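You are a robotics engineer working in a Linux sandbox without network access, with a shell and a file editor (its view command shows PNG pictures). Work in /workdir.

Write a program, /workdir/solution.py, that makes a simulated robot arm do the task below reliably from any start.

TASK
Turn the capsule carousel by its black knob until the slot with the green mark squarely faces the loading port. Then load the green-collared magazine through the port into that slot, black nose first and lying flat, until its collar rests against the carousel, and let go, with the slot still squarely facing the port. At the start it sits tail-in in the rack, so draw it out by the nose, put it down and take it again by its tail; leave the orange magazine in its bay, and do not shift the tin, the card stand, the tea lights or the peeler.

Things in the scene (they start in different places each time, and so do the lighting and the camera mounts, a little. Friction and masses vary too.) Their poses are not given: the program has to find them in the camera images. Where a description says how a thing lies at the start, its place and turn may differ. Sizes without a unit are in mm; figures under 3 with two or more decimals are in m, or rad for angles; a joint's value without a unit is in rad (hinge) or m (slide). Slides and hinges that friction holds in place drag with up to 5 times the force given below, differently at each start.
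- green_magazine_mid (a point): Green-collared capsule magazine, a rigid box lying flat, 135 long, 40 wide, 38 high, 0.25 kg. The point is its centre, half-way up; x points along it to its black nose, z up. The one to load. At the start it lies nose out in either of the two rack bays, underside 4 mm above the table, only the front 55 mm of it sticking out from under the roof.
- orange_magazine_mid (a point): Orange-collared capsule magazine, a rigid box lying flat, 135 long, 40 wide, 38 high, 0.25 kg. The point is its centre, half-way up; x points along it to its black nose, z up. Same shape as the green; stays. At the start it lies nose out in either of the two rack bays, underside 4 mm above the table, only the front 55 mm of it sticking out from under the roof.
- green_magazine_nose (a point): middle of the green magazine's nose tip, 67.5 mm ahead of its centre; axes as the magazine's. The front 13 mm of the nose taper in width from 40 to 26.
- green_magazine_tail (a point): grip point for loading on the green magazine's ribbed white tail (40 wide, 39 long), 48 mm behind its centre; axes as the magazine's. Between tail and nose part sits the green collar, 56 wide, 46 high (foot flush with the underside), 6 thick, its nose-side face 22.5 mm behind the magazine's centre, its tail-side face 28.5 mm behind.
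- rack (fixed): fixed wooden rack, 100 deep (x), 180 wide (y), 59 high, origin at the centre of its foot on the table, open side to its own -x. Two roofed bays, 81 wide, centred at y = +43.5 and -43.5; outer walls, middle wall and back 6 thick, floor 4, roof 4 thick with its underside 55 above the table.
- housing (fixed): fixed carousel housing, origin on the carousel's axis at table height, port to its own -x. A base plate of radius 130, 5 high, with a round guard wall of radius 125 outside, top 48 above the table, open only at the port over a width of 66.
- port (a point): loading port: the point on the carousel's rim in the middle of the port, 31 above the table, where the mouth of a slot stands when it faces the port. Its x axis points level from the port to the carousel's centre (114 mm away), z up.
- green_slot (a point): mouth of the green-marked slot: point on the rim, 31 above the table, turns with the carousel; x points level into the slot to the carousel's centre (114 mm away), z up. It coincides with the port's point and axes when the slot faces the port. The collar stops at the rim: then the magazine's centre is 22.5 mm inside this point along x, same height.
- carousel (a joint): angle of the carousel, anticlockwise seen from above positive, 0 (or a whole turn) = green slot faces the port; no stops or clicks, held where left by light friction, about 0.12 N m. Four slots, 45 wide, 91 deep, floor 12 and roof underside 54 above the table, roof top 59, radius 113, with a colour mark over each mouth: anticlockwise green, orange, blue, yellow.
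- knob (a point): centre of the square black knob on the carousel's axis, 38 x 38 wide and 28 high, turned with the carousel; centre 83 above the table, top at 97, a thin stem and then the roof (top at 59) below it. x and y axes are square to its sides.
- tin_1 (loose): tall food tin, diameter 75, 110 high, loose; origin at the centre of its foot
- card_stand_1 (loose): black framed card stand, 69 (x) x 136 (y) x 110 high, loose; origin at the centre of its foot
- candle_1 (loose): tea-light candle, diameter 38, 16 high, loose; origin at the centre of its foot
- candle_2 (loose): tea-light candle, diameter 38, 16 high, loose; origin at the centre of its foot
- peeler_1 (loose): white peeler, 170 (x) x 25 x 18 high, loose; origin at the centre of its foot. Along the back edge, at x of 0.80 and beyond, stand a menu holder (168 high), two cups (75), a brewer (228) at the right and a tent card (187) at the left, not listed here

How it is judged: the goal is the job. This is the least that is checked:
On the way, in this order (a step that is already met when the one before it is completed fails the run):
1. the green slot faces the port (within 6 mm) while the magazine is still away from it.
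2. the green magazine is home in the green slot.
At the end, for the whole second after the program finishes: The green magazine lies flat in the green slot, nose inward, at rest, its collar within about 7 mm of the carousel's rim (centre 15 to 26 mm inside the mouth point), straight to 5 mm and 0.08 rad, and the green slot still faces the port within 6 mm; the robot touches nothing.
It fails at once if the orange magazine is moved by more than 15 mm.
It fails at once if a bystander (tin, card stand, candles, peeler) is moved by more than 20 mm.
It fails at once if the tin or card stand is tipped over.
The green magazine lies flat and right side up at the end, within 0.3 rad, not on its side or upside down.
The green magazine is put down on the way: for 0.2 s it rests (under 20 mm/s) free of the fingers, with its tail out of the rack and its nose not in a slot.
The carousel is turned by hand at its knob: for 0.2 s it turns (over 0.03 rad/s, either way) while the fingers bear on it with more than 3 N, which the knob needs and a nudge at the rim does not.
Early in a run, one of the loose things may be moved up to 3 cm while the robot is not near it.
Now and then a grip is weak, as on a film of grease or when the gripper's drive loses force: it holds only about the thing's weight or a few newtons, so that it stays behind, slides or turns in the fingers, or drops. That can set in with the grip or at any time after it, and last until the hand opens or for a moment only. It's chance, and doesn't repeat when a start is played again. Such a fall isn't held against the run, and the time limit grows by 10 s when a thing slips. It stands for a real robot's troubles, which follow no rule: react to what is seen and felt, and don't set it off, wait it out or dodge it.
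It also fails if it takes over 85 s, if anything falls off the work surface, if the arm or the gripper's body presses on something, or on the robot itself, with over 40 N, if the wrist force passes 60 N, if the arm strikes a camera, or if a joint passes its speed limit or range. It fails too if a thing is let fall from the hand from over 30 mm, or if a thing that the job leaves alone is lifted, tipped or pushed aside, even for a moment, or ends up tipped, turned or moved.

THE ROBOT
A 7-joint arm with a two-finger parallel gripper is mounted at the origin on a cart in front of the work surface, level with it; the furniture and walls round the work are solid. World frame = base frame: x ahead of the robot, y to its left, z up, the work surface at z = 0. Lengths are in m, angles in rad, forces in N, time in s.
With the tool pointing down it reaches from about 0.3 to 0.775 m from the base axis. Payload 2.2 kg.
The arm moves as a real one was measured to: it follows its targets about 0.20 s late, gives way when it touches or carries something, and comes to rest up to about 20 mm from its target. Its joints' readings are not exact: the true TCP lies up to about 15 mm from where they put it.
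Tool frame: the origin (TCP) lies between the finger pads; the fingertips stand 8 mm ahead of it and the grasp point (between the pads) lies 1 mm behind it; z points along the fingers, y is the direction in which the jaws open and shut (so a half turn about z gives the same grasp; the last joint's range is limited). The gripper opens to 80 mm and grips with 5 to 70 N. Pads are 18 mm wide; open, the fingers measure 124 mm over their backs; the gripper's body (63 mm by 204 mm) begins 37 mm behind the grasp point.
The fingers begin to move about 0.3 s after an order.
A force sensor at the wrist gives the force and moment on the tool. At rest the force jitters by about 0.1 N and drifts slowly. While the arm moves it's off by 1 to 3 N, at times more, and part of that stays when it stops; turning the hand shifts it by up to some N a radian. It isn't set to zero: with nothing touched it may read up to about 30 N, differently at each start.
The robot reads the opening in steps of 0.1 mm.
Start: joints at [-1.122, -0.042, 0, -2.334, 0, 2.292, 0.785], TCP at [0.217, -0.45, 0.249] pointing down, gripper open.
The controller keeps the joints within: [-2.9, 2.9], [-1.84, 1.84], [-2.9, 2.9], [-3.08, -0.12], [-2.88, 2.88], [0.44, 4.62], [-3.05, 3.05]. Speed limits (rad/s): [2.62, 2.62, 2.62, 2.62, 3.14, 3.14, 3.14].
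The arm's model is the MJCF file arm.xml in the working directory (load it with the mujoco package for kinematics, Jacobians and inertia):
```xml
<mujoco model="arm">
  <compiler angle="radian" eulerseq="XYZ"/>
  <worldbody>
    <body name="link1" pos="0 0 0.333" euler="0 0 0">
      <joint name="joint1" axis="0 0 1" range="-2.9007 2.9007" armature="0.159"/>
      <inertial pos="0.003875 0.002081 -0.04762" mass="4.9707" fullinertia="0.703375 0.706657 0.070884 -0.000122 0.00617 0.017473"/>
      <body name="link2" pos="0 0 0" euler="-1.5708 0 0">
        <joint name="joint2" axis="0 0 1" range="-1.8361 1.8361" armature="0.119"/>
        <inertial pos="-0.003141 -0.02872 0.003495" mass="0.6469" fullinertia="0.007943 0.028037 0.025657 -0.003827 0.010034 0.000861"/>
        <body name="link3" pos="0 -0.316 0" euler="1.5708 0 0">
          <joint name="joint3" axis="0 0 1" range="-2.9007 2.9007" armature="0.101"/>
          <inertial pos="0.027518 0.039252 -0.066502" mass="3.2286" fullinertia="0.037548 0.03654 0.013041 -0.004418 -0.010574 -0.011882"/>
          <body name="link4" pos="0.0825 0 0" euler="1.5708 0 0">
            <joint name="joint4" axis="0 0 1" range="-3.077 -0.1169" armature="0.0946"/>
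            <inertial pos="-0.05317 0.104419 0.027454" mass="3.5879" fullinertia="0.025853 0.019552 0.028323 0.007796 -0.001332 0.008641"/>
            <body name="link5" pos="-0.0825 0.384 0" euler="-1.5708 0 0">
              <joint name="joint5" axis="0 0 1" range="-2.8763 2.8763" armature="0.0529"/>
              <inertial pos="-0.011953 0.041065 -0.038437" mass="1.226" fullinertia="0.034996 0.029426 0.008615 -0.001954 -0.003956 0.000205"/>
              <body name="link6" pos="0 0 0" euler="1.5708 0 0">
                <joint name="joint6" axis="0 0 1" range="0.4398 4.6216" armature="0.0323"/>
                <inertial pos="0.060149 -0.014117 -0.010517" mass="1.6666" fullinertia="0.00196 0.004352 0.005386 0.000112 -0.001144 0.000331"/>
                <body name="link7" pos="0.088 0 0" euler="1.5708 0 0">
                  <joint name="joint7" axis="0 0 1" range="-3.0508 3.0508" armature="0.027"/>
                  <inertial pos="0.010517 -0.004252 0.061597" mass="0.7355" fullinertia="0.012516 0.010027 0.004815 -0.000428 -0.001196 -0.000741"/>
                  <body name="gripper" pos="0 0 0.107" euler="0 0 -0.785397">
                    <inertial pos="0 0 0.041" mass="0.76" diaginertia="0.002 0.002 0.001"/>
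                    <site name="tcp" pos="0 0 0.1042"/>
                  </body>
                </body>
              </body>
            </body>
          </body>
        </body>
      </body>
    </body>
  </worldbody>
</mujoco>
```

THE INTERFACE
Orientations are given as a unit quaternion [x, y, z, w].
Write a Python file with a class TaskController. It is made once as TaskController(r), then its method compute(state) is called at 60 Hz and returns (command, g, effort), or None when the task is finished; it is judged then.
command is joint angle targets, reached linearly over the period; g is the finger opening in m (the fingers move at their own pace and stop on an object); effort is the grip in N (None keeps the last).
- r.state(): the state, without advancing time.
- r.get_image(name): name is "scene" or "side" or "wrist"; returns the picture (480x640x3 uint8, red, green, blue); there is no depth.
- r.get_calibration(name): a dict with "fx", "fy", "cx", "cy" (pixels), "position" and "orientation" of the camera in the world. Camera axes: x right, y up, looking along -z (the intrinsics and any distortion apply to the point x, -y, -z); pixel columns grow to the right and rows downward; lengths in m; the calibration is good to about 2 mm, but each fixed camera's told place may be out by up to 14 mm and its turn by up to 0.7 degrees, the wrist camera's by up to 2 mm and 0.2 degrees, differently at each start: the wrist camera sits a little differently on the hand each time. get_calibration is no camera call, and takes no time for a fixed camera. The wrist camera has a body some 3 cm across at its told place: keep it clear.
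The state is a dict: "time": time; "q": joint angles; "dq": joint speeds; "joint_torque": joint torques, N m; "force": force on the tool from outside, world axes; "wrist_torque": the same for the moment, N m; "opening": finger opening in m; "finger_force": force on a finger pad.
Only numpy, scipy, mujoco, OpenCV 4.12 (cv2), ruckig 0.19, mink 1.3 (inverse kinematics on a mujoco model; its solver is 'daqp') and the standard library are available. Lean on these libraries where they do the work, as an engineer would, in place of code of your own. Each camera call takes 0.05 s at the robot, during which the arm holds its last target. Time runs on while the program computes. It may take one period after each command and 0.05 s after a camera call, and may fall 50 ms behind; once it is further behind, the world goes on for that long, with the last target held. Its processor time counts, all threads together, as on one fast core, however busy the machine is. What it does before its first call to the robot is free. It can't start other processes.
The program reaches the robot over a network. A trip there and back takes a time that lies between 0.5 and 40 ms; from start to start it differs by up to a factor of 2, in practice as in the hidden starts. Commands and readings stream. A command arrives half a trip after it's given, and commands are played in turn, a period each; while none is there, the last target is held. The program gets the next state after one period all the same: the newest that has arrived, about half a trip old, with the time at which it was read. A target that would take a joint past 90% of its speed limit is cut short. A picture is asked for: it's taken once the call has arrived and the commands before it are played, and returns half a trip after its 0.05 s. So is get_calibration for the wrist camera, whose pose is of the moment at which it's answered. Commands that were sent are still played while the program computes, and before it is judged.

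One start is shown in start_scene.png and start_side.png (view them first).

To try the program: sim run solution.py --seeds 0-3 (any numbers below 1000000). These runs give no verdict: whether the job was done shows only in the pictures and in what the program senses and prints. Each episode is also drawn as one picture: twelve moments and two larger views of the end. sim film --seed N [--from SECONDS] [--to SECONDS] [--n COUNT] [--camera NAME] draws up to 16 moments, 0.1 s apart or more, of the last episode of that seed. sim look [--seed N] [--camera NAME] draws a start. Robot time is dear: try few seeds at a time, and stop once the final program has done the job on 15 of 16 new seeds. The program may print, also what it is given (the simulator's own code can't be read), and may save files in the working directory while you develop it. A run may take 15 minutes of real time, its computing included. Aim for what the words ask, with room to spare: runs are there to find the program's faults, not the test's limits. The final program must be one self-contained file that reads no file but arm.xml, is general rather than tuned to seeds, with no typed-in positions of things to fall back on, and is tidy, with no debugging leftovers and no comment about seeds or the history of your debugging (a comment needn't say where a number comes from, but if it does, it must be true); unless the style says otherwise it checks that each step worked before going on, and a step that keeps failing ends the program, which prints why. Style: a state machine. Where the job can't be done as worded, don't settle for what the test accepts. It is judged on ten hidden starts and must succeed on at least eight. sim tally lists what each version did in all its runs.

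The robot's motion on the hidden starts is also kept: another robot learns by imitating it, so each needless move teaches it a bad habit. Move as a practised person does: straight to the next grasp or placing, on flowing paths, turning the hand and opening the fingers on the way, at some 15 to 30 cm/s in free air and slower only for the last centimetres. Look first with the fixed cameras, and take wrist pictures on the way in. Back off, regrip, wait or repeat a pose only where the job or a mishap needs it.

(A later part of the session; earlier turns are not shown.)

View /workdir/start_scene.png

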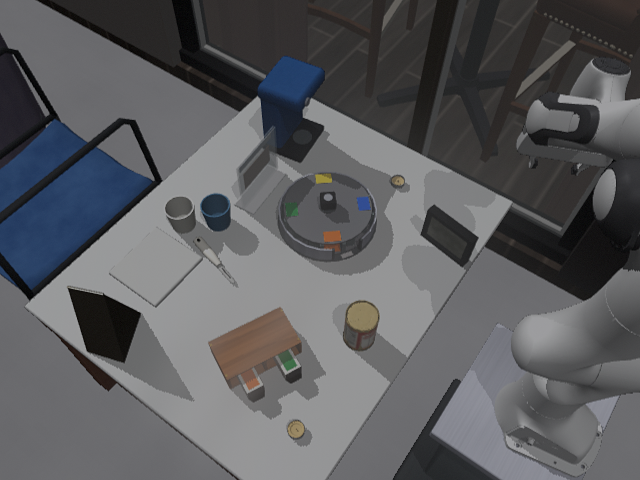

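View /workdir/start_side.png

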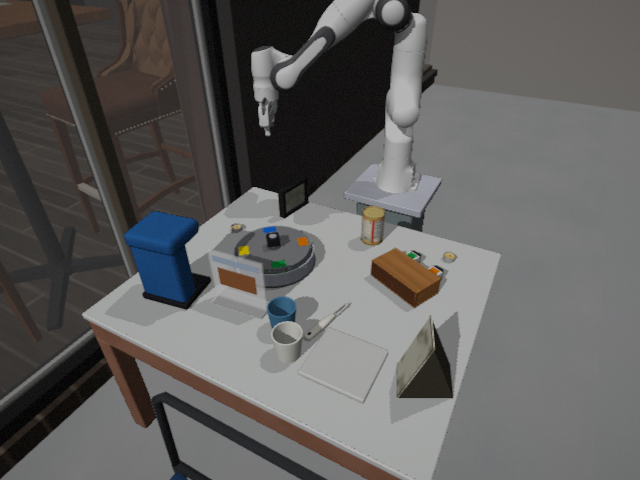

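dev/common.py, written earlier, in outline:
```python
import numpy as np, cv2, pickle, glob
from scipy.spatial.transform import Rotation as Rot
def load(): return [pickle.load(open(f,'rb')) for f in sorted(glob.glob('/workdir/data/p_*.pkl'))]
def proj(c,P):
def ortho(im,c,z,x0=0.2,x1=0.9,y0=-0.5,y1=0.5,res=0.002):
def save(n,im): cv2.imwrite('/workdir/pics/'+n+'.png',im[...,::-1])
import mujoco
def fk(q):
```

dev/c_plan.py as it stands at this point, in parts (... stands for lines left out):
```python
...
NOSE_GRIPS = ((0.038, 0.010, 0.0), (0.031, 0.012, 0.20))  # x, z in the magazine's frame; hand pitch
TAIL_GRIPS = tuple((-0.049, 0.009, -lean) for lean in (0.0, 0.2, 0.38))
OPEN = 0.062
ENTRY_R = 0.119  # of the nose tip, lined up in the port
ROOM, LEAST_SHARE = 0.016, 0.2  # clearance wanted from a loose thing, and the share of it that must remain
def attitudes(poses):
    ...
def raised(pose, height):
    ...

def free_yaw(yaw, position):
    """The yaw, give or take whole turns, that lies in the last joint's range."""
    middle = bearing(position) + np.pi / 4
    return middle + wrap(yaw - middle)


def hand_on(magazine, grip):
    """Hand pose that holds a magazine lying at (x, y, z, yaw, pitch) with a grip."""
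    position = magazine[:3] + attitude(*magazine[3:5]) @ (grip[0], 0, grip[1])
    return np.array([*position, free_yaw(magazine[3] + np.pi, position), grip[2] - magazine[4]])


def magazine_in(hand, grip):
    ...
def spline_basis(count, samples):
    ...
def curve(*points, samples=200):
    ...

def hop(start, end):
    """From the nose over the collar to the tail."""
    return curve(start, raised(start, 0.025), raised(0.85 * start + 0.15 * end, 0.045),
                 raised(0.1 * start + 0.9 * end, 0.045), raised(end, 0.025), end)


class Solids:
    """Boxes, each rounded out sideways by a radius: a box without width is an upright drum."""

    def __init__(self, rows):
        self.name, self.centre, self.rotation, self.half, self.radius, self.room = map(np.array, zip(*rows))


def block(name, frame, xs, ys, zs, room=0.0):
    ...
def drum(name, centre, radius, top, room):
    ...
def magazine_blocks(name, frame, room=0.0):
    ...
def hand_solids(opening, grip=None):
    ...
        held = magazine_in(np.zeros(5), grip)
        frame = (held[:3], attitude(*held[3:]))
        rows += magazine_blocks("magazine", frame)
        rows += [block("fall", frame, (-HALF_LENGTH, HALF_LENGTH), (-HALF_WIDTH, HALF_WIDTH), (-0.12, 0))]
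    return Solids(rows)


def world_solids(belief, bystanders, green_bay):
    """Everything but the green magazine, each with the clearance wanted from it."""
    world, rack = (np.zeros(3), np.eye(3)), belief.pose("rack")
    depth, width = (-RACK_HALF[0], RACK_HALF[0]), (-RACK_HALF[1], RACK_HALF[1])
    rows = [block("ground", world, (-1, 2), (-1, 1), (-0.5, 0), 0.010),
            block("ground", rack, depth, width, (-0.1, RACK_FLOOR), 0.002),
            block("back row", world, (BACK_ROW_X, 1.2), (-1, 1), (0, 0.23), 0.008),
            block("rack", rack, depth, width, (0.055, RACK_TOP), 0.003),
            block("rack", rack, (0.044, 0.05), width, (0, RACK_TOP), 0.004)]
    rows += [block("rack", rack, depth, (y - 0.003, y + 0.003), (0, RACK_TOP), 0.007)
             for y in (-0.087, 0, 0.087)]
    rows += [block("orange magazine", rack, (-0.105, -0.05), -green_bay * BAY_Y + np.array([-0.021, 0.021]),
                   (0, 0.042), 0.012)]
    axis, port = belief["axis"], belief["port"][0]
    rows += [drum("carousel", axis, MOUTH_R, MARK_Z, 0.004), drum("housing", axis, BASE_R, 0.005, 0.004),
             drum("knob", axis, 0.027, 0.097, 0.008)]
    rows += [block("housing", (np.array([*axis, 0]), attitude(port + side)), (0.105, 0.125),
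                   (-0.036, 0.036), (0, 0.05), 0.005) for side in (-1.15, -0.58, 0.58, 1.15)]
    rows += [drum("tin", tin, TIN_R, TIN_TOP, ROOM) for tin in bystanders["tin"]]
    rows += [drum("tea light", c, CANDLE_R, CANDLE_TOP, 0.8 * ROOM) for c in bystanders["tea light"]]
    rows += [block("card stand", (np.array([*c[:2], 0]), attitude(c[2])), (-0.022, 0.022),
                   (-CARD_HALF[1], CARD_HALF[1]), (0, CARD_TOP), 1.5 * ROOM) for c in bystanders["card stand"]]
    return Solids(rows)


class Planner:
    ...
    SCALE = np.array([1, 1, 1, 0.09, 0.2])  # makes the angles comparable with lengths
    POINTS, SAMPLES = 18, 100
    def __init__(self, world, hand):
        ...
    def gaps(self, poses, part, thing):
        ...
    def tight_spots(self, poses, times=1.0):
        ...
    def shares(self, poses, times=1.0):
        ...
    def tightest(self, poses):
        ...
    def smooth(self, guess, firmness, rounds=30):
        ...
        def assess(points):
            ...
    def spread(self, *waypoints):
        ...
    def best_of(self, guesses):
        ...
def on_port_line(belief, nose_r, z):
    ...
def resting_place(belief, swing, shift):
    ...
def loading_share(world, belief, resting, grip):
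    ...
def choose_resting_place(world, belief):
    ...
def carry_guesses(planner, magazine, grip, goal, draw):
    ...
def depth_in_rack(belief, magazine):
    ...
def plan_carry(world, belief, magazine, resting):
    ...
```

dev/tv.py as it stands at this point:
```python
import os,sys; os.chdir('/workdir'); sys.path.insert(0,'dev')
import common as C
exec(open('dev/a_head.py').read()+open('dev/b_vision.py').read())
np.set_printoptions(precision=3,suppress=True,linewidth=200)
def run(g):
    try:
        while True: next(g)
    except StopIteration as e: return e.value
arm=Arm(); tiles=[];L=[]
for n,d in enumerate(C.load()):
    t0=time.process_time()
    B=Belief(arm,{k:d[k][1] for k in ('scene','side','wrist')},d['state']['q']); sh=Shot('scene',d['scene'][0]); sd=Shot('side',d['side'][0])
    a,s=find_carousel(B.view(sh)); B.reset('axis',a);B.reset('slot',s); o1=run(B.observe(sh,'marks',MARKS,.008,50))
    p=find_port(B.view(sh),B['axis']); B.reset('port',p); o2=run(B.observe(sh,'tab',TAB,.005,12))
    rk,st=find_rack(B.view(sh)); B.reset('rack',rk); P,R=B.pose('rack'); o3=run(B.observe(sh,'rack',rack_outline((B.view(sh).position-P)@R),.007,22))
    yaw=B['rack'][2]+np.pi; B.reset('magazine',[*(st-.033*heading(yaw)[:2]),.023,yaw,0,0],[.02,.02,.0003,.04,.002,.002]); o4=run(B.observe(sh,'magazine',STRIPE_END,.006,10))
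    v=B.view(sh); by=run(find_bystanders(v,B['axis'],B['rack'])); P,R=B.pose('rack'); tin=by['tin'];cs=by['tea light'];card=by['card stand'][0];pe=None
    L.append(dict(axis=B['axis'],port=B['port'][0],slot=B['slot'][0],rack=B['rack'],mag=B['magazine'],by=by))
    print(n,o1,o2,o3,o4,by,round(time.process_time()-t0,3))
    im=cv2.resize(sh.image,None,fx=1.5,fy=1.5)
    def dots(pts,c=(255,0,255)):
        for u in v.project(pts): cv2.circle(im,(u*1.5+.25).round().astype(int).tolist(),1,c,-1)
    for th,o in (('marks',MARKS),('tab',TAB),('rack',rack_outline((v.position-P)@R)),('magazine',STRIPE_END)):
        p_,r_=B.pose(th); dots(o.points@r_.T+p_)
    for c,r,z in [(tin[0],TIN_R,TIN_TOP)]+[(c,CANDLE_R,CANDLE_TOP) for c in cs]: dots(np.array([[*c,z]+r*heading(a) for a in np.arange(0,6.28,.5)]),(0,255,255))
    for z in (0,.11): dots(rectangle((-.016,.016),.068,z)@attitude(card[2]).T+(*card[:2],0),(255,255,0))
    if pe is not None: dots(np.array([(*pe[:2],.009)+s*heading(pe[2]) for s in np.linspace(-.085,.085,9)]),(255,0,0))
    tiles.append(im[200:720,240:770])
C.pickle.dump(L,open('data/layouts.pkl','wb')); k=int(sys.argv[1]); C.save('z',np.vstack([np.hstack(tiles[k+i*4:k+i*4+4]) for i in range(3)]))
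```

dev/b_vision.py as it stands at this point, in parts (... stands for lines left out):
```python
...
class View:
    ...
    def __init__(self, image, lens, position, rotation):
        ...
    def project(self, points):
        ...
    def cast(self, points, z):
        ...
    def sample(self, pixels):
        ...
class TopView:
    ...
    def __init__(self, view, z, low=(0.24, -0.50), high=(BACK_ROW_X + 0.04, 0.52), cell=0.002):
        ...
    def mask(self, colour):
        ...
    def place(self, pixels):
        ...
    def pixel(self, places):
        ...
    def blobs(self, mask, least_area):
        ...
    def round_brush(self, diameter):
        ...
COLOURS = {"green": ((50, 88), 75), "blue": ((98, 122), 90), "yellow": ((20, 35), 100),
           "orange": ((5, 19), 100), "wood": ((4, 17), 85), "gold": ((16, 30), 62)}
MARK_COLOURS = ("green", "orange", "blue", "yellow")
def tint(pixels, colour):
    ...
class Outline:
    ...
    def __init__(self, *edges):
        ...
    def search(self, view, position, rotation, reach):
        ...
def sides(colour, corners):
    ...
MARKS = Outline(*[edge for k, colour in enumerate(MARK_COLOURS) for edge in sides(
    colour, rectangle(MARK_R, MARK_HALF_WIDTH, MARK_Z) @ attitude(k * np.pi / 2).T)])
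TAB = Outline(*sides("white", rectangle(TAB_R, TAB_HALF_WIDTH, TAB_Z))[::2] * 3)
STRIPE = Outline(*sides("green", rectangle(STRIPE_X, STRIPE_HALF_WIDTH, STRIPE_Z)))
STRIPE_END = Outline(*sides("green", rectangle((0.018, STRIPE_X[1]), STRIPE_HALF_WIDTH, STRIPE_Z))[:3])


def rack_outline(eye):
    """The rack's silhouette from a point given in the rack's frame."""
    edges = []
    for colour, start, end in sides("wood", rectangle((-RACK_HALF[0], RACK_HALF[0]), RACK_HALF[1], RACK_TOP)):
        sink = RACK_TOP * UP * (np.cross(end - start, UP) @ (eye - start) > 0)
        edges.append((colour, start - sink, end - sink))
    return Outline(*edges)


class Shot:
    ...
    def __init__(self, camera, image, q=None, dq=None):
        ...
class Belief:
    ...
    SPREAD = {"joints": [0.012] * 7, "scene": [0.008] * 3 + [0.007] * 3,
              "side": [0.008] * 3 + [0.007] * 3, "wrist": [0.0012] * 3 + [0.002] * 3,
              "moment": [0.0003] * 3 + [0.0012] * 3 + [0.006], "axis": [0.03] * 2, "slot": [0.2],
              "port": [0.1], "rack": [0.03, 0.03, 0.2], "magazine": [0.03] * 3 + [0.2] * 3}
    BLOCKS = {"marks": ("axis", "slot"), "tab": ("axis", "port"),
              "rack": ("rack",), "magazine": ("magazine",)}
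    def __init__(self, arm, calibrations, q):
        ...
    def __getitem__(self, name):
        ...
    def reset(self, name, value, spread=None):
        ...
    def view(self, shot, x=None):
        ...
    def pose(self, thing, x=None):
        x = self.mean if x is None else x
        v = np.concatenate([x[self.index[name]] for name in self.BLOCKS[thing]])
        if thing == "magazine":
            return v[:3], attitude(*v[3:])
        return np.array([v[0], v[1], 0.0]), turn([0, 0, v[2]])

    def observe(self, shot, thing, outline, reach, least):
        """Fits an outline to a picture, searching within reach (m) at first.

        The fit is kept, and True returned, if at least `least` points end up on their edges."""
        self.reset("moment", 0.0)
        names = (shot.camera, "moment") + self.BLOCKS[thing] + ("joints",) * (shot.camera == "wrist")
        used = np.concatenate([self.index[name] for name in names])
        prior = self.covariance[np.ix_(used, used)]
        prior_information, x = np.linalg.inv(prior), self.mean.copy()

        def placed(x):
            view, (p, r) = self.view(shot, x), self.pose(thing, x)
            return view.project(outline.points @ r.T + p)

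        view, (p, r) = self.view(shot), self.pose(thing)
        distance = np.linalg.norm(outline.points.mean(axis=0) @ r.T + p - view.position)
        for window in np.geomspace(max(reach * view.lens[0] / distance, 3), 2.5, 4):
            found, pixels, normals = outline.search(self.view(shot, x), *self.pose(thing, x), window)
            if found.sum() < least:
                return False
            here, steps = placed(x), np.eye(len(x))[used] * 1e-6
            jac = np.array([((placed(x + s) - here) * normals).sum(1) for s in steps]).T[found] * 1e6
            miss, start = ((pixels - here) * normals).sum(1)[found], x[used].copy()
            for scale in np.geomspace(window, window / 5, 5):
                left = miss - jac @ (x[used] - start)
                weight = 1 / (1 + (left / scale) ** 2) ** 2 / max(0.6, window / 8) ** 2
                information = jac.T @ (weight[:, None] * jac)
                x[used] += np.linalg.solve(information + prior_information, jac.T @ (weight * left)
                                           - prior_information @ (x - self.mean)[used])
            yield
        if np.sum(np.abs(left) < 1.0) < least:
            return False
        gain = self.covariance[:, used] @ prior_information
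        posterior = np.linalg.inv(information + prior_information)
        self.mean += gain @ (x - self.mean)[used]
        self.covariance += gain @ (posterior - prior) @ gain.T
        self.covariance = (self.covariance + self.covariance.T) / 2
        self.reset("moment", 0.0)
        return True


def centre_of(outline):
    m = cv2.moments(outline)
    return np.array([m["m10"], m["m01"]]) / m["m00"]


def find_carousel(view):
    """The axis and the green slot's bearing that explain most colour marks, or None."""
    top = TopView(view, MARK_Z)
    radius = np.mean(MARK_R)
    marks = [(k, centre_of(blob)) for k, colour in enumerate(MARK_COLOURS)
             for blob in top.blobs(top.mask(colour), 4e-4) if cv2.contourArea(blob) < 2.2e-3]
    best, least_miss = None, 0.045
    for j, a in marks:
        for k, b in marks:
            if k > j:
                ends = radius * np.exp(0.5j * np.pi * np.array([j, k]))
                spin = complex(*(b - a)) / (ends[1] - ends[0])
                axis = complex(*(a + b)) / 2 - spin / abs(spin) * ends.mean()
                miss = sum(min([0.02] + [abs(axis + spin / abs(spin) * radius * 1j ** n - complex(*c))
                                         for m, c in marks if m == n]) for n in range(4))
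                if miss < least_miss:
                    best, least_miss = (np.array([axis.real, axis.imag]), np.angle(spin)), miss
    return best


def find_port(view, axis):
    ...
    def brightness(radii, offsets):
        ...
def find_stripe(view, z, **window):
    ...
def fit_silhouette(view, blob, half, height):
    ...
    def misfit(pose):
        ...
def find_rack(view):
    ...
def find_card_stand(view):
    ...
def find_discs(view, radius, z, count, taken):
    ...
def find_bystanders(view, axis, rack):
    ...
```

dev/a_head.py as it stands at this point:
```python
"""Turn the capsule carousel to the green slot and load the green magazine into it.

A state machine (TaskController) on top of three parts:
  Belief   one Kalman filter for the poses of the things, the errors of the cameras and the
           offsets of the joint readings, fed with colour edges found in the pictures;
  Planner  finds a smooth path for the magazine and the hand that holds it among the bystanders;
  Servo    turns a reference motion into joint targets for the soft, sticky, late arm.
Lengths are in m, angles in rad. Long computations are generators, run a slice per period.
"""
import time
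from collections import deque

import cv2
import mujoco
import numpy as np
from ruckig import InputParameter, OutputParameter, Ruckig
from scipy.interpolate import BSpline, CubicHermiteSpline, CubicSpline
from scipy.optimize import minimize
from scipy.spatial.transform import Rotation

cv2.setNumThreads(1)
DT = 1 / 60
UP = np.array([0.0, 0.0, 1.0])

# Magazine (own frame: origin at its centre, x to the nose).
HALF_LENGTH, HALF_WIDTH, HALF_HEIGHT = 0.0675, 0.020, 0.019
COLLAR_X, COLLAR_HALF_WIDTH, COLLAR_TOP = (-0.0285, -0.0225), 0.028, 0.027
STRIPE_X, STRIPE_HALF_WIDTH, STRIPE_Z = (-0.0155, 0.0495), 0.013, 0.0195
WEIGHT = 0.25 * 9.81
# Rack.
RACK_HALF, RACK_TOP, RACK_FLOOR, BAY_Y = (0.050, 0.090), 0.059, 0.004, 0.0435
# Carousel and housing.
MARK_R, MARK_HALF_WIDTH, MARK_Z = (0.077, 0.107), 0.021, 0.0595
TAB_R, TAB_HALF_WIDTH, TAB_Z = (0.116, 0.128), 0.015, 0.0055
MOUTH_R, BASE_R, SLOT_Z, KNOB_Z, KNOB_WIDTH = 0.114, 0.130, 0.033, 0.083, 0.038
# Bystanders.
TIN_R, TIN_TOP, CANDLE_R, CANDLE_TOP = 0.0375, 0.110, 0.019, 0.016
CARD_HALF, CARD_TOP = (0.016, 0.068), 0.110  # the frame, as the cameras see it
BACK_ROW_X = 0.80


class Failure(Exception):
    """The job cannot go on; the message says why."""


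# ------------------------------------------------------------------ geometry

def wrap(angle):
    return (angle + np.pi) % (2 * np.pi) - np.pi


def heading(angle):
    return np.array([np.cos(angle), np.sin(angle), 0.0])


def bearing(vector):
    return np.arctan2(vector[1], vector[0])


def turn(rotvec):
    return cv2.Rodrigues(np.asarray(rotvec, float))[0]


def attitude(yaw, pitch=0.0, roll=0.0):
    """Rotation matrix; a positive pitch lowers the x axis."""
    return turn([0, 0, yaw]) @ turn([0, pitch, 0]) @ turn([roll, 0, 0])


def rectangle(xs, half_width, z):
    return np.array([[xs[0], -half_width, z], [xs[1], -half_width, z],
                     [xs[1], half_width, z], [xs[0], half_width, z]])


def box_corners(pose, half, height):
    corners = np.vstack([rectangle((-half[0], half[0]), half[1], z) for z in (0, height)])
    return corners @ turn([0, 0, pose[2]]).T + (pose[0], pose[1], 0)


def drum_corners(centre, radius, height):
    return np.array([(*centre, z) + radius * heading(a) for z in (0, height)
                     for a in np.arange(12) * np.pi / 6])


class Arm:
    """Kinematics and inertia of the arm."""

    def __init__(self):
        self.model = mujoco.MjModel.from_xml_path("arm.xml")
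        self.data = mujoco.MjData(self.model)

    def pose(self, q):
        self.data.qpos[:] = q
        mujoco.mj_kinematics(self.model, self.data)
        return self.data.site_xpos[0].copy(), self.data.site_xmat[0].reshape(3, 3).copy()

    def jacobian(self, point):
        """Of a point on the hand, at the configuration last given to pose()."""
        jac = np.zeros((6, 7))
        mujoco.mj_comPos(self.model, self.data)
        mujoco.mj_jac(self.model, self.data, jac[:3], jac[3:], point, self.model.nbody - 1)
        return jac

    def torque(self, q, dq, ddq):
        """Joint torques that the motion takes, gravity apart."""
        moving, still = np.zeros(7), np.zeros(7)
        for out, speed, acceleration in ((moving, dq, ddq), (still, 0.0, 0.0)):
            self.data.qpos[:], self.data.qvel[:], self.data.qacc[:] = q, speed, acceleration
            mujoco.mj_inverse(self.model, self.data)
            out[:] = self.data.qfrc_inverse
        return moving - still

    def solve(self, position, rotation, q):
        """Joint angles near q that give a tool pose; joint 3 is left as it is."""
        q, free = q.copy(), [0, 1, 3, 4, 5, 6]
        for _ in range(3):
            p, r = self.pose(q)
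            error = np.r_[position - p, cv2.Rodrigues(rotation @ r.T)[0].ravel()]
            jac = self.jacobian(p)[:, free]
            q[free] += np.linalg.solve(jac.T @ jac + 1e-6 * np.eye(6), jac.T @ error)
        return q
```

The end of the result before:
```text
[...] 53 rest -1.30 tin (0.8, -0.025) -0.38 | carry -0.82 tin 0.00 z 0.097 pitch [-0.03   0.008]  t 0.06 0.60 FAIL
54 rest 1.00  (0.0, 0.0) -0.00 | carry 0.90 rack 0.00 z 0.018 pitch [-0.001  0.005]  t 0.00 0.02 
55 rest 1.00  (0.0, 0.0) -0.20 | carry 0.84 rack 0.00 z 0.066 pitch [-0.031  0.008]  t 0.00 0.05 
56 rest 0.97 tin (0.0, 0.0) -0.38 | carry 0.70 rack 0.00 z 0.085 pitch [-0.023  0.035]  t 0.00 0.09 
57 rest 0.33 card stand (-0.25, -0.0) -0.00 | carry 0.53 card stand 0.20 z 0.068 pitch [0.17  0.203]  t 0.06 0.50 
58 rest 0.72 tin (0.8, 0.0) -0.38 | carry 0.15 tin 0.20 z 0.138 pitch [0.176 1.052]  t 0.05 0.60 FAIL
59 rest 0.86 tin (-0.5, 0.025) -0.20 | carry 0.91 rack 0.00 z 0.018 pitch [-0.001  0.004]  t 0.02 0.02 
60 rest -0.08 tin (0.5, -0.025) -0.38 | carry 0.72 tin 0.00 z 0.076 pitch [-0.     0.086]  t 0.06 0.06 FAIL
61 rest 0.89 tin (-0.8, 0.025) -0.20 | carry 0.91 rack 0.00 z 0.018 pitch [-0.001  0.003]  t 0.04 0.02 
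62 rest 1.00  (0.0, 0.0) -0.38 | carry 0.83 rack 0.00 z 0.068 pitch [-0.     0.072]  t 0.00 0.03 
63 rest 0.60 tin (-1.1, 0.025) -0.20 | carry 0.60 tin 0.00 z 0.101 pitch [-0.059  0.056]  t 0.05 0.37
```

```bash
cd /workdir/dev; cat >> d_servo.py <<'E'
def timed(path, limit):
    """Poses a period apart along a path, within a speed limit (one, or one for each point).

    Sets off and arrives gently and slows down in bends."""
    measure = path * (1, 1, 1, 0.19, 0.25)
    steps = np.linalg.norm(np.diff(measure, axis=0), axis=1) + 1e-9
    along = np.r_[0, np.cumsum(steps)]
    ways = np.diff(measure, axis=0) / steps[:, None]
    bend = np.r_[0, np.linalg.norm(np.diff(ways, axis=0), axis=1) / (steps[1:] + steps[:-1]) * 2, 0]
    speed = np.minimum(np.minimum(limit, 0.03 + 3.5 * (along[-1] - along)), 0.02 + np.sqrt(0.6 / (bend + 1e-3)))
    speed[[0, -1]] = 0
    gain = 2 * 0.6 * np.abs(along[:, None] - along)
    speed = np.sqrt((speed ** 2 + gain).min(axis=1))
    times = np.r_[0, np.cumsum(2 * steps / (speed[1:] + speed[:-1]))]
    ticks = np.arange(-10 * DT, times[-1] + 11 * DT, DT)
    window = np.hanning(13)[1:-1] / 6
    return np.array([np.convolve(np.interp(ticks, times, c), window, "valid") for c in path.T]).T


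class Motion:
    """The reference: a timed track, into which corrections of its goal and of the joints blend."""

    def __init__(self, arm, q):
        self.arm, self.q = arm, q
        self.pose = hand_pose(*arm.pose(q))
        self.track, self.at, self.rate, self.held = self.pose[None], 0.0, 1.0, False
        self.blender, self.blend, self.blended = Ruckig(12, DT), InputParameter(12), OutputParameter(12)
        size = np.array([1.0] * 3 + [8.0] * 2 + [2.0] * 7)
        self.blend.max_velocity, self.blend.max_acceleration = 0.08 * size, 0.35 * size
        self.blend.max_jerk = 3.0 * size
        self.blend.current_position = np.zeros(12)
        self.shift = np.zeros(5)

    def start(self, path, limit):
        """Sets off along a path that begins at the present pose."""
        self.track, self.at, self.rate, self.held = timed(path, limit), 0.0, 1.0, False
        self.blend.current_position = np.r_[np.zeros(5), self.blend.current_position[5:]]
        self.shift = np.zeros(5)

    def aim(self, goal):
        self.shift = goal - self.track[-1]
        self.shift[3] = wrap(self.shift[3])

    @property
    def time_left(self):
        return (len(self.track) - 1 - self.at) * DT

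    @property
    def way_left(self):
        return np.linalg.norm(self.track[-1, :3] - self.track[int(self.at), :3])

    @property
    def still(self):
        blending = np.abs(self.blend.current_position[:5] - self.shift).max() > 3e-4
        return not blending and (self.time_left <= 0 or self.rate == 0)

    def step(self, joint_offsets):
        """The reference a period on, as joint readings."""
        self.rate = np.clip(self.rate + (-DT / 0.2 if self.held else DT / 0.3), 0, 1)
        self.at = min(self.at + self.rate, len(self.track) - 1)
        before, part = int(self.at), self.at % 1
        self.blend.target_position = np.r_[self.shift, joint_offsets]
        self.blender.update(self.blend, self.blended)
        self.blended.pass_to_input(self.blend)
        correction = np.array(self.blended.new_position)
        self.pose = (1 - part) * self.track[before] + part * self.track[before + (part > 0)] + correction[:5]
        self.q = self.arm.solve(self.pose[:3], attitudes(self.pose) * (1, -1, -1), self.q)
        return self.q - correction[5:]


E
python - <<'E'
s=open('c_plan.py').read()
s=s.replace("def hand_on(",'''def hand_pose(position, tool_rotation):
    x_axis = tool_rotation[:, 0]
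    return np.array([*position, free_yaw(bearing(x_axis), position), -np.arcsin(x_axis[2])])


def grip_of(hand, magazine):
    """The grip with which a hand that has just closed holds a magazine."""
    x, _, z = (hand[:3] - magazine[:3]) @ attitude(*magazine[3:5])
    return x, z, hand[4] + magazine[4]


def hand_on(''')
a=s.index("def hop("); b=s.index("class Solids")
s=s[:a]+'''def arch(start, end, height):
    """Up from one pose, across at a height and down to the other, turning on the way across."""
    def above(share, z):
        pose = start + share * (end - start)
        pose[2] = z
        return pose

    rise, fall = height - start[2], height - end[2]
    return curve(start, raised(start, 0.35 * rise), raised(start, 0.7 * rise), above(0.1, height),
                 above(0.5, height), above(0.92, height), raised(end, 0.75 * fall), raised(end, 0.4 * fall), end)


'''+s[b:]
s=s.replace("def world_solids(belief, bystanders, green_bay):\n    \"\"\"Everything but the green magazine, each","def world_solids(belief, bystanders, green_bay, magazine=None):\n    \"\"\"The things about (the green magazine only if its pose is given), each")
s=s.replace("""for c in bystanders["card stand"]]
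""","""for c in bystanders["card stand"]]
    if magazine is not None:
        rows += magazine_blocks("magazine", (magazine[:3], attitude(*magazine[3:5])), 0.004)
""")
open('c_plan.py','w').write(s)
s=open('b_vision.py').read()
s=s.replace("def observe(self, shot, thing, outline, reach, least):","def observe(self, shot, thing, outline, reach, least, hint=(0, 0)):").replace("searching within reach (m) at first.\n","searching within reach (m) of the believed place plus hint.\n")
s=s.replace("""self.mean.copy()

        def placed""","""self.mean.copy()
        x[self.index[self.BLOCKS[thing][0]][:2]] += hint

        def placed""")
s=s.replace("def rack_outline",'''COLLAR = Outline(
    ("green", np.array([COLLAR_X[0], 0.018, HALF_HEIGHT]), np.array([COLLAR_X[0], -0.018, HALF_HEIGHT])),
    *sides("green", rectangle(COLLAR_X, COLLAR_HALF_WIDTH, COLLAR_TOP))[::2])


def rack_outline''').replace("\n\n\nCOLLAR = ","\nCOLLAR = ")
s=s.replace("def find_carousel(view):","def find_carousel(view, **window):").replace("top = TopView(view, MARK_Z)","top = TopView(view, MARK_Z, **window)")
open('b_vision.py','w').write(s)
E
cat > e_task.py <<'E'
# ------------------------------------------------------------------ the job

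class TaskController:
    """Each state is a generator that yields once a period and returns the next state."""

    FAST, GRIP_FORCE = 0.28, 65.0
    TRAVEL_Z = 0.155  # fingertips clear of the tin and the card stand
    TRIES = 5

    def __init__(self, robot):
        self.robot, self.arm = robot, Arm()
        self.state = robot.state()
        q = np.array(self.state["q"])
        self.belief = Belief(self.arm, {n: robot.get_calibration(n) for n in ("scene", "side", "wrist")}, q)
        self.motion, self.servo = Motion(self.arm, q), Servo(self.arm, q)
        self.clock, self.lead, self.deadline = self.state["time"], 0.0, 0.0
        self.opening, self.forces = 0.08, deque(maxlen=6)
        self.bystanders, self.green_bay = {}, 0
        self.magazine = self.grip = self.route = self.place = None
        self.machine = self.run()

    def compute(self, state):
        self.state, self.deadline = state, time.process_time() + 0.008
        self.forces.append(np.array(state["force"]))
        try:
            next(self.machine)
        except StopIteration:
            return None
        due = self.state["time"] + self.lead
        self.clock = max(self.clock, due - 8 * DT)
        while self.clock < due - 0.4 * DT:
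            self.clock += DT
            self.servo.follow(self.clock, self.motion.step(self.belief["joints"]))
        return self.servo.command(self.state), self.opening, self.GRIP_FORCE

    def run(self):
        state, entered = self.survey, Counter()
        try:
            while state is not None:
                entered[state] += 1
                if entered[state] > self.TRIES and state != self.find_magazine:
                    raise Failure(f"the step '{state.__name__}' keeps failing")
                self.say(state.__name__)
                state = yield from state()
            self.say("done")
        except Failure as why:
            self.say(f"gave up: {why}")
            yield from self.brake()

    # -------------------------------------------------------------- helpers

    def say(self, text):
        print(f"{self.state['time']:5.1f} s  {text}")

    @property
    def force(self):
        return np.mean(self.forces, axis=0)

    def hand(self, q=None):
        """Where the hand really is."""
        return hand_pose(*self.arm.pose((self.state["q"] if q is None else q) + self.belief["joints"]))

    def world(self, magazine=None):
        return world_solids(self.belief, self.bystanders, self.green_bay, magazine)

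    def slot_error(self):
        return wrap(self.belief["port"][0] - self.belief["slot"][0])

    def think(self, computation):
        """Runs a computation in slices while the arm moves on; returns its result."""
        try:
            while True:
                next(computation)
                if time.process_time() > self.deadline:
                    yield
        except StopIteration as end:
            return end.value

    def wait(self, condition, timeout=15.0):
        end = self.state["time"] + timeout
        while not condition() and self.state["time"] < end:
            yield
        return condition()

    def arrive(self):
        yield from self.wait(lambda: self.motion.still)
        yield from self.wait(lambda: False, Servo.DELAY)

    def brake(self):
        self.motion.held = True
        yield from self.arrive()

    def go(self, *points, limit=0.12):
        self.motion.start(curve(self.motion.pose, *points), limit)
        yield from self.arrive()

    def picture(self, camera):
        """The target is held while a picture is taken, so it is first run ahead by half that time."""
        while not self.motion.still and self.lead < 2.5 * DT:
            self.lead += DT
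            yield
        before = self.robot.state()
        image = self.robot.get_image(camera)
        self.state = after = self.robot.state()
        self.lead, self.deadline = 0.0, time.process_time() + 0.03
        joints = CubicHermiteSpline([before["time"], after["time"]], [before["q"], after["q"]],
                                    [before["dq"], after["dq"]])
        moment = after["time"] - 0.054
        return Shot(camera, image, joints(moment), joints(moment, 1))

    def observe(self, *fit, **options):
        return (yield from self.think(self.belief.observe(*fit, **options)))

    def observe_rack(self, shot, reach):
        position, rotation = self.belief.pose("rack")
        outline = rack_outline((self.belief.view(shot).position - position) @ rotation)
        return (yield from self.observe(shot, "rack", outline, reach, 14))

    def observe_carousel(self, shot):
        """Finds the marks wherever the carousel has turned to."""
        axis = self.belief["axis"]
        rough = find_carousel(self.belief.view(shot), low=axis - 0.15, high=axis + 0.15)
        if rough is None:
            return False
        slip = wrap(rough[1] - self.belief["slot"][0])
        if abs(slip) > 0.06:
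            self.belief.reset("slot", rough[1])
        return (yield from self.observe(shot, "marks", MARKS, 0.008, 30, hint=rough[0] - axis))

    def observe_bystanders(self):
        """Looks where the loose things are now; what the arm hides stays where it was."""
        shot = yield from self.picture("scene")
        seen = yield from self.think(find_bystanders(self.belief.view(shot), self.belief["axis"], self.belief["rack"]))
        for kind, places in seen.items():
            self.bystanders[kind] = places + [old for old in self.bystanders.get(kind, []) if all(
                np.linalg.norm((old - new)[:2]) > 0.05 for new in places)]
        if not self.bystanders["tin"]:
            raise Failure("the tin is not to be seen, so there is no telling what is in the way")

    def close_in(self, width, looks, look):
        """Finishes the move under way and closes the fingers on something `width` wide.

        Calls look() with `looks` (m) still to go. Returns whether the grip is good."""
        looks, resting_force = list(looks), None
        while self.motion.time_left > 0.3 or not self.motion.still and self.motion.time_left <= 0:
            if looks and self.motion.way_left < looks[0]:
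                seen = yield from look()
                looks.pop(0)
                if not seen and not looks:
                    return (yield from self.back_off("lost sight of the thing to grip"))
            if self.motion.way_left < 0.04:
                resting_force = self.force if resting_force is None else resting_force
                if np.linalg.norm(self.force - resting_force) > 10:
                    return (yield from self.back_off("bumped into something"))
            yield
        self.opening = 0.0
        yield from self.wait(lambda: self.state["finger_force"] > 0.7 * self.GRIP_FORCE
                             or self.state["opening"] < width - 0.01, 1.2)
        if self.holding(width):
            return True
        self.say(f"poor grip: {self.state['opening'] * 1e3:.1f} mm, {self.state['finger_force']:.0f} N")
        yield from self.release()
        return False

    def back_off(self, why):
        self.say(why)
        yield from self.brake()
        yield from self.go(raised(self.motion.pose, 0.03))
        return False

    def holding(self, width):
        return abs(self.state["opening"] - width) < 0.003 and self.state["finger_force"] > 0.3 * self.GRIP_FORCE

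    def release(self):
        self.opening, self.servo.load = OPEN, 0.0
        if not (yield from self.wait(lambda: self.state["opening"] > OPEN - 0.012
                                     and self.state["finger_force"] < 1, 2.0)):
            raise Failure("the fingers do not open")
        self.servo.stiff = True

    def set_off_to(self, goal):
        """Starts the lowest clear way of the open hand to a grip on the magazine."""
        start, planner = self.motion.pose, Planner(self.world(self.magazine), hand_solids(OPEN))
        needed = min(0.7, 0.9 * planner.tightest(np.array([start, goal]))[0])
        ways = [curve(start, goal), arch(start, goal, max(start[2], goal[2] + 0.04))]
        near = np.linalg.norm((goal - start)[:2]) < 0.13 and start[2] < 0.1
        clear = [way for way in ways if near and planner.tightest(way[::4])[0] >= needed]
        self.motion.start(clear[0] if clear else arch(start, goal, self.TRAVEL_Z), self.FAST)

    def require_room(self, share, thing, what):
        if share < LEAST_SHARE:
            raise Failure(f"the {thing} leaves no room to {what}")

    # -------------------------------------------------------------- states

    def survey(self):
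        """Finds the carousel, the port, the rack and the green magazine with the fixed cameras."""
        belief = self.belief
        shot = yield from self.picture("scene")
        carousel, rack = find_carousel(belief.view(shot)), find_rack(belief.view(shot))
        if carousel is None or rack is None:
            return self.survey
        belief.reset("axis", carousel[0])
        belief.reset("slot", carousel[1])
        belief.reset("rack", rack[0])
        if not ((yield from self.observe(shot, "marks", MARKS, 0.008, 50))
                and (yield from self.observe_rack(shot, 0.007))):
            return self.survey
        port = find_port(belief.view(shot), belief["axis"])
        if port is None:
            return self.survey
        belief.reset("port", port, [0.05])
        yield from self.observe(shot, "tab", TAB, 0.005, 12)
        position, rotation = belief.pose("rack")
        self.green_bay = np.sign((rack[1] - position[:2]) @ rotation[:2, 1])
        self.magazine = self.in_bay()
        return self.take_knob

    def in_bay(self):
        position, rotation = self.belief.pose("rack")
        centre = position + rotation @ (-0.0375, self.green_bay * BAY_Y, RACK_FLOOR + HALF_HEIGHT)
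        return np.array([*centre, self.belief["rack"][2] + np.pi, 0])

    def take_knob(self):
        """Grips the knob by the pair of sides that leaves the least turning of the hand to do."""
        belief, start = self.belief, self.motion.pose
        middle, sweep = bearing(belief["axis"]) + np.pi / 4, self.slot_error()
        yaws = [yaw for yaw in belief["slot"][0] + np.arange(-8, 9) * np.pi / 2
                if max(abs(yaw - middle), abs(yaw + sweep - middle)) < 2.8]
        yaw = min(yaws, key=lambda y: abs(y - start[3]) + abs(y + sweep - wrap(belief["rack"][2])))
        offset = yaw - belief["slot"][0]

        def knob():
            return np.array([*belief["axis"], KNOB_Z + 0.002, yaw + wrap(belief["slot"][0] + offset - yaw), 0])

        def look():
            seen = yield from self.observe_carousel((yield from self.picture("wrist")))
            self.motion.aim(knob())
            return seen

        goal, self.opening = knob(), OPEN + 0.006
        if start[2] > 0.2:
            over = raised(goal + 0.3 * (start - goal) * (1, 1, 0, 0.6, 0), 0.13)
            path = curve(start, over, raised(goal, 0.105), raised(goal, 0.06), raised(goal, 0.03), goal)
        else:
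            path = arch(start, goal, self.TRAVEL_Z)
        self.motion.start(path, self.FAST)
        self.opening = OPEN
        good = yield from self.close_in(KNOB_WIDTH, (0.13, 0.065), look)
        return self.turn_knob if good else self.take_knob

    def turn_knob(self):
        """Turns until the wrist camera sees the green mark at the port, then lets go."""
        belief = self.belief
        ahead = belief["slot"][0] - self.hand()[3]

        def look():
            shot = yield from self.picture("wrist")
            belief.reset("slot", self.hand(shot.q)[3] + ahead, [0.1])
            return (yield from self.observe(shot, "marks", MARKS, 0.01, 20))

        for _ in range(3):
            goal = self.motion.pose + (0, 0, 0, self.slot_error(), 0)
            self.motion.start(curve(self.motion.pose, goal), self.FAST)
            yield from self.wait(lambda: self.motion.still or not self.holding(KNOB_WIDTH))
            yield from self.brake()
            if not self.holding(KNOB_WIDTH) or not (yield from look()):
                self.say("the knob has slipped")
                yield from self.release()
                yield from self.go(raised(self.motion.pose, 0.06), limit=self.FAST)
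                yield from self.observe_carousel((yield from self.picture("wrist")))
                return self.take_knob
            self.say(f"slot is {self.slot_error() * MOUTH_R * 1e3:.1f} mm from the port")
            if abs(self.slot_error()) * MOUTH_R < 0.0012:
                break
        self.opening = OPEN
        yield from self.observe_bystanders()
        yield from self.release()
        if self.grip is not None:
            return self.find_magazine
        self.magazine = self.in_bay()
        return self.take_nose

    def take_nose(self):
        """Goes to the nose, checking the slot and planning the rest on the way, and grips it."""
        belief, motion = self.belief, self.motion
        first, grip = self.grip is None, NOSE_GRIPS[0]
        self.set_off_to(hand_on(self.magazine, grip))
        if first:
            def over_port():
                camera = motion.pose[:3] + attitudes(motion.pose) @ (0.067, 0, 0)
                return (camera[:2] - belief["axis"]) @ heading(belief["port"][0])[:2] > 0.13

            yield from self.wait(lambda: over_port() or motion.way_left < 0.2)
            shot = yield from self.picture("wrist")
            belief.reset("slot", belief["slot"], [0.05])
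            if (yield from self.observe(shot, "marks", MARKS, 0.008, 20)):
                yield from self.observe(shot, "tab", TAB, 0.004, 12)
            self.say(f"slot is {self.slot_error() * MOUTH_R * 1e3:.1f} mm from the port")
            if abs(self.slot_error()) * MOUTH_R > 0.0035:
                yield from self.brake()
                return self.take_knob

        def planning():
            share, thing, self.place, _ = yield from choose_resting_place(self.world(), belief)
            self.require_room(share, thing, "bring the magazine to the port")
            return (yield from plan_carry(self.world(), belief, self.magazine, resting_place(belief, *self.place)))

        def hovering(computation):
            for _ in self.think(computation):
                motion.held = motion.way_left < 0.17
                yield

        plan = []
        yield from hovering((plan.append((yield from planning())) for _ in [0]) if False else self.keep(planning(), plan))
        share, thing, self.route, grip = plan[0]
        motion.held = False
        self.say(f"plan {share:.2f} {thing} {grip} {self.place}")
        self.require_room(share, thing, "draw the magazine out")
        motion.aim(hand_on(self.magazine, grip))
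        spread = [0.004, 0.004, 0.0003, 0.03, 0.003, 0.003] if first else [0.004, 0.004, 0.002, 0.03, 0.02, 0.01]
        belief.reset("magazine", [*self.magazine, 0], spread)

        def look():
            shot = yield from self.picture("wrist")
            before = belief["rack"]
            yield from self.observe_rack(shot, 0.012)
            seen = yield from self.observe(shot, "magazine", STRIPE_END, 0.009, 12, hint=(belief["rack"] - before)[:2])
            self.magazine = belief["magazine"][:5]
            motion.aim(hand_on(self.magazine, grip))
            return seen

        good = yield from self.close_in(2 * HALF_WIDTH, (0.13, 0.065), look)
        self.grip = grip_of(self.hand(), self.magazine)
        return self.carry if good else self.find_magazine

    def keep(self, computation, into):
        into.append((yield from computation))

    def carry(self):
        """Draws the magazine out, brings it round and puts it down before the port."""
        belief, motion, grip = self.belief, self.motion, self.grip
        planner = Planner(self.world(), hand_solids(2 * HALF_WIDTH, grip))
        resting = resting_place(belief, *self.place)
        goal = raised(hand_on(resting, grip), -0.0005)
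        route = self.route + np.linspace(motion.pose - self.route[0], goal - self.route[-1], len(self.route))
        path = curve(*(yield from self.think(planner.smooth(route, 0.35))))
        self.say(f"path {planner.tightest(path)} grip {np.round(grip, 4)}")
        self.require_room(*planner.tightest(path), "draw the magazine out")
        motion.start(path, np.clip(0.035 + 0.07 * planner.shares(path, 3.5), 0.04, self.FAST))
        self.servo.load, resting_force = WEIGHT, self.force
        next_look, trouble = self.state["time"] + 0.6, None
        while motion.time_left > 0.1 and trouble is None:
            yield
            if motion.time_left < 0.25:
                self.servo.load = 0.0
            if not self.holding(2 * HALF_WIDTH):
                trouble = "the grip has given way"
            elif np.linalg.norm(self.force - resting_force) > 18:
                trouble = "the magazine has caught on something"
            elif self.state["time"] > next_look and motion.time_left > 0.4:
                next_look = self.state["time"] + 0.8
                trouble = yield from self.check_in_hand()
        if trouble is not None:
            self.say(trouble)
            yield from self.set_down(planner, path)
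        else:
            self.magazine = resting
        yield from self.release()
        return self.find_magazine

    def check_in_hand(self):
        shot = yield from self.picture("wrist")
        expected = magazine_in(self.hand(shot.q), self.grip)
        self.belief.reset("magazine", [*expected, 0], [0.005, 0.005, 0.005, 0.03, 0.08, 0.02])
        seen = yield from self.observe(shot, "magazine", STRIPE, 0.005, 16)
        off = self.belief["magazine"][:5] - expected
        self.say(f"in hand {seen} {np.round(off[:3] @ attitude(expected[3]) * 1e3, 1)} {np.round(off[3:], 3)}")
        if not seen or np.linalg.norm(off[:3]) > 0.006 or abs(off[4]) > 0.08:
            return "the magazine has slipped in the fingers"
        return None

    def set_down(self, planner, path):
        """After a slip: lowers the magazine, if it is still there, at the first clear spot on the way."""
        yield from self.brake()
        self.magazine = magazine_in(self.motion.pose, self.grip)
        first = np.linalg.norm((path - self.motion.pose) * Planner.SCALE, axis=1).argmin()
        if self.state["opening"] < HALF_WIDTH:
            self.magazine[2], self.magazine[4] = HALF_HEIGHT, 0
            return
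        for stop in [*range(first, len(path), 6), len(path) - 1]:
            self.magazine = magazine_in(path[stop], self.grip)
            self.magazine[2] = HALF_HEIGHT + RACK_FLOOR * (depth_in_rack(self.belief, self.magazine) > 0.02)
            self.magazine[4] = 0
            landing = hand_on(self.magazine, self.grip)
            if planner.tightest(np.linspace(path[stop], landing, 6))[0] > 0.6:
                break
        yield from self.go(*path[first + 1:stop:3], path[stop], landing, limit=0.1)

    def find_magazine(self):
        """Sees where the magazine lies and decides how to take it."""
        belief = self.belief
        shot = yield from self.picture("wrist")
        belief.reset("magazine", [*self.magazine, 0], [0.005, 0.005, 0.003, 0.05, 0.02, 0.01])
        if not (yield from self.observe(shot, "magazine", STRIPE, 0.008, 16)):
            raise Failure("the magazine is not to be seen")
        self.say(f"lies {np.round(belief['magazine'] - [*self.magazine, 0], 4)}")
        self.magazine = belief["magazine"][:5]
        if depth_in_rack(belief, self.magazine) > 0:
            return self.take_nose
        self.magazine[2], self.magazine[4] = HALF_HEIGHT, 0
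        return self.take_tail

    def take_tail(self):
        best = (-np.inf,)
        for grip in TAIL_GRIPS:
            found = (*loading_share(self.world(), self.belief, self.magazine, grip), grip)
            best = found if best[0] <= 0.85 and found[0] > best[0] + 0.08 else best
        share, thing, grip = best
        self.say(f"tail {best}")
        if share < LEAST_SHARE:
            return self.take_nose
        self.set_off_to(hand_on(self.magazine, grip))
        good = yield from self.close_in(2 * HALF_WIDTH, (), None)
        self.grip = grip_of(self.hand(), self.magazine)
        return self.load if good else self.find_magazine

    def load(self):
        """Lifts the magazine to the slot's height and pushes it in until the collar is felt."""
        belief, motion, grip = self.belief, self.motion, self.grip
        inward, home = -heading(belief["port"][0]), MOUTH_R - HALF_LENGTH + COLLAR_X[1]

        def at(nose_r, z=SLOT_Z):
            return hand_on(on_port_line(belief, nose_r, z), grip)

        def nose_r(hand):
            return (belief["axis"] - magazine_in(hand, grip)[:2]) @ inward[:2] - HALF_LENGTH

        start, entry = motion.pose, at(ENTRY_R)
        approach = curve(start, raised(start, entry[2] - start[2]), at(ENTRY_R + 0.008), entry, samples=60)
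        path = np.vstack([approach[:-1], np.linspace(entry, at(home - 0.012, SLOT_Z - 0.001), 120)])
        radii = np.array([nose_r(pose) for pose in path])
        motion.start(path, np.interp(radii, (home + 0.004, home + 0.02, 0.09, 0.108, 0.122, 0.14),
                                     (0.02, 0.08, 0.08, 0.03, 0.03, 0.1)))
        self.servo.load = WEIGHT
        yield from self.wait(lambda: nose_r(self.hand()) < ENTRY_R or not self.holding(2 * HALF_WIDTH))
        resting_force = self.force
        while not motion.still and self.holding(2 * HALF_WIDTH):
            short = nose_r(self.hand()) - home
            self.servo.stiff = short > 0.075
            if (resting_force - self.force) @ inward > (4 if short < 0.004 else 8):
                break
            yield
        short = nose_r(self.hand()) - home
        self.say(f"stopped {short * 1e3:.1f} short, force {np.round(self.force - resting_force, 1)}")
        yield from self.brake()
        if short > 0.005:
            raise Failure("jam")
        self.opening = OPEN
        self.motion.start(curve(motion.pose, at(home + short, SLOT_Z - 0.001)), 0.1)
        yield from self.release()
        return self.withdraw

    def withdraw(self):
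        belief = self.belief
        yield from self.go(raised(self.motion.pose, 0.05), raised(self.motion.pose, 0.11) * (1, 1, 1, 1, 0), limit=self.FAST)
        shot = yield from self.picture("wrist")
        belief.reset("slot", belief["slot"], [0.05])
        seen = yield from self.observe(shot, "marks", MARKS, 0.006, 16)
        home = on_port_line(belief, MOUTH_R - HALF_LENGTH + COLLAR_X[1], 0.031)
        belief.reset("magazine", [*home, 0], [0.01, 0.01, 0.001, 0.03, 0.01, 0.005])
        found = yield from self.observe(shot, "magazine", COLLAR, 0.008, 8)
        self.say(f"{seen} {found} slot {self.slot_error() * 114:.1f} mag {np.round((belief['magazine'][:3] - home[:3]) @ attitude(home[3]) * 1e3, 1)}")
        return None
E
sed -i 's/from collections import deque/from collections import Counter, deque/;s/, CubicSpline//' a_head.py
sed -i 's/yield from hovering((plan.append.*/yield from hovering(self.keep(planning(), plan))/' e_task.py
cat > wrap.py <<'E'

import pickle
_T=TaskController
class TaskController(_T):
    def __init__(s,r):
        s.LOG=[];s.PICS=[];s.MSG=[]; super().__init__(r)
    def say(s,t): s.MSG.append((s.state['time'],t)); super().say(t)
    def picture(s,c):
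        sh=yield from super().picture(c); s.PICS.append((s.state['time'],c,sh.image,sh.q,sh.dq,s.belief.mean.copy())); return sh
    def compute(s,st):
        t0=time.process_time()
        try: o=super().compute(st)
        except Exception:
            import traceback; print(traceback.format_exc()); o=None
        if o is None:
            B=s.belief; print('joints',B['joints'].round(4),'wrist',B['wrist'].round(4),'scene',B['scene'].round(4))
            pickle.dump(dict(log=s.LOG,pics=s.PICS,msg=s.MSG,B=(B.mean,B.lens,B.mount),by=s.bystanders),open('/workdir/data/r_%d.pkl'%(abs(s.LOG[0][0]['force'][0])*1000),'wb')); print('log r_%d'%(abs(s.LOG[0][0]['force'][0])*1000))
            return None
        q=np.array(s.state['q']); s.LOG.append((s.state,o[0].copy(),s.hand(),s.hand(q+s.servo.error),time.process_time()-t0,o[1]))
        return o
E
cat > build.sh <<'E'
cd /workdir/dev; cat a_head.py b_vision.py c_plan.py d_servo.py e_task.py > ../solution.py; cat ../solution.py wrap.py > logged.py
E
cat > show.py <<'E'
import sys
from common import *
D=pickle.load(open('/workdir/data/%s.pkl'%sys.argv[1],'rb')); L=D['log']
if len(sys.argv)>2: L=[l for l in L if float(sys.argv[2])<l[0]['time']<float(sys.argv[3])]
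t=np.array([l[0]['time'] for l in L]); g=lambda k:np.array([l[0][k] for l in L]); H=np.array([l[2] for l in L]); R=np.array([l[3] for l in L])
c,s=np.cos(H[:,3]),np.sin(H[:,3]); loc=lambda V:np.c_[V[:,0]*c+V[:,1]*s,-V[:,0]*s+V[:,1]*c,V[:,2]]
v=np.linalg.norm(np.gradient(H[:,:3],t,axis=0),axis=1)
plot('z',t,[('speed, z, yawrate/10',np.c_[v,H[:,2],abs(np.gradient(H[:,3],t))/10]),('err mm (hand frame)',loc(H-R)*1e3),('yaw,pitch err mrad',(H-R)[:,3:]*1e3),('F hand frame',loc(g('force')-g('force')[:5].mean(0))),('M',loc(g('wrist_torque')-g('wrist_torque')[:5].mean(0))),('open, ff, cpu ms',np.c_[g('opening')*1e3,g('finger_force'),[l[4]*1e3 for l in L]])],W=1700,H=210,marks=[(a,b[:12]) for a,b in D['msg']]+[(p[0],'|') for p in D['pics']])
ims=[cv2.putText(cv2.resize(p[2],(480,360),interpolation=cv2.INTER_AREA),'%.1f'%p[0],(5,20),0,.7,(255,0,255),2) for p in D['pics'] if t[0]-.5<p[0]<t[-1]+.5]
while len(ims)%4: ims.append(ims[0]*0)
save('y',np.vstack([np.hstack(ims[i:i+4]) for i in range(0,len(ims),4)]))
E
sh build.sh; cd ..; sim run dev/logged.py --seeds 0
```

```text
seed 0: ran (22.59 s, 0.06 s of it while the program computed)
  peaks (forces smoothed over 0.04 s; joint_speed as a share of its limit): {'wrist_N': 12.3, 'joint_speed': 0.6}
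  printed:
      0.0 s  survey
      0.1 s  take_knob
      3.4 s  turn_knob
      5.6 s  slot is 0.5 mm from the port
      6.2 s  take_nose
      7.5 s  slot is 0.3 mm from the port
      7.5 s  plan 0.79 tin (0.038, 0.01, 0.0) (0.0, 0.0)
      9.6 s  carry
      9.6 s  path (np.float64(0.7432315335085533), np.str_('tin')) grip [0.039  0.0102 0.0015]
     10.3 s  in hand True [ 0.   0.2 -0.4] [-0.008 -0.004]
     11.2 s  in hand True [-0.   0.2 -0.4] [-0.007 -0.004]
     12.0 s  in hand True [-0.   0.2 -0.4] [-0.007 -0.001]
     12.8 s  in hand True [-0.   0.2 -0.5] [-0.008 -0.003]
     13.6 s  in hand True [-0.1  0.1 -0.3] [-0.007 -0.   ]
     14.8 s  find_magazine
     14.8 s  lies [-0.0017  0.0035  0.0006 -0.021  -0.0834 -0.0024]
     14.8 s  take_tail
     14.8 s  tail (1.0, '', (-0.049, 0.009, -0.0))
     16.2 s  load
     19.0 s  stopped 2.3 short, force [-2.6  3.2  0.6]
     19.8 s  withdraw
     21.2 s  True True slot 0.7 mag [ 0.4 -0.6 -0.7]
     21.2 s  done
    joints [-0.0055  0.0063  0.0087 -0.0041  0.0278 -0.0029 -0.0002] wrist [ 0.0003  0.0001 -0.0001  0.0018  0.0003  0.0001] scene [ 0.0049 -0.0022  0.0049  0.0021 -0.0051 -0.0015]
    log r_7349
seed 0 drawn, picture: /workdir/pics/film_66_0.png
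1 run
```

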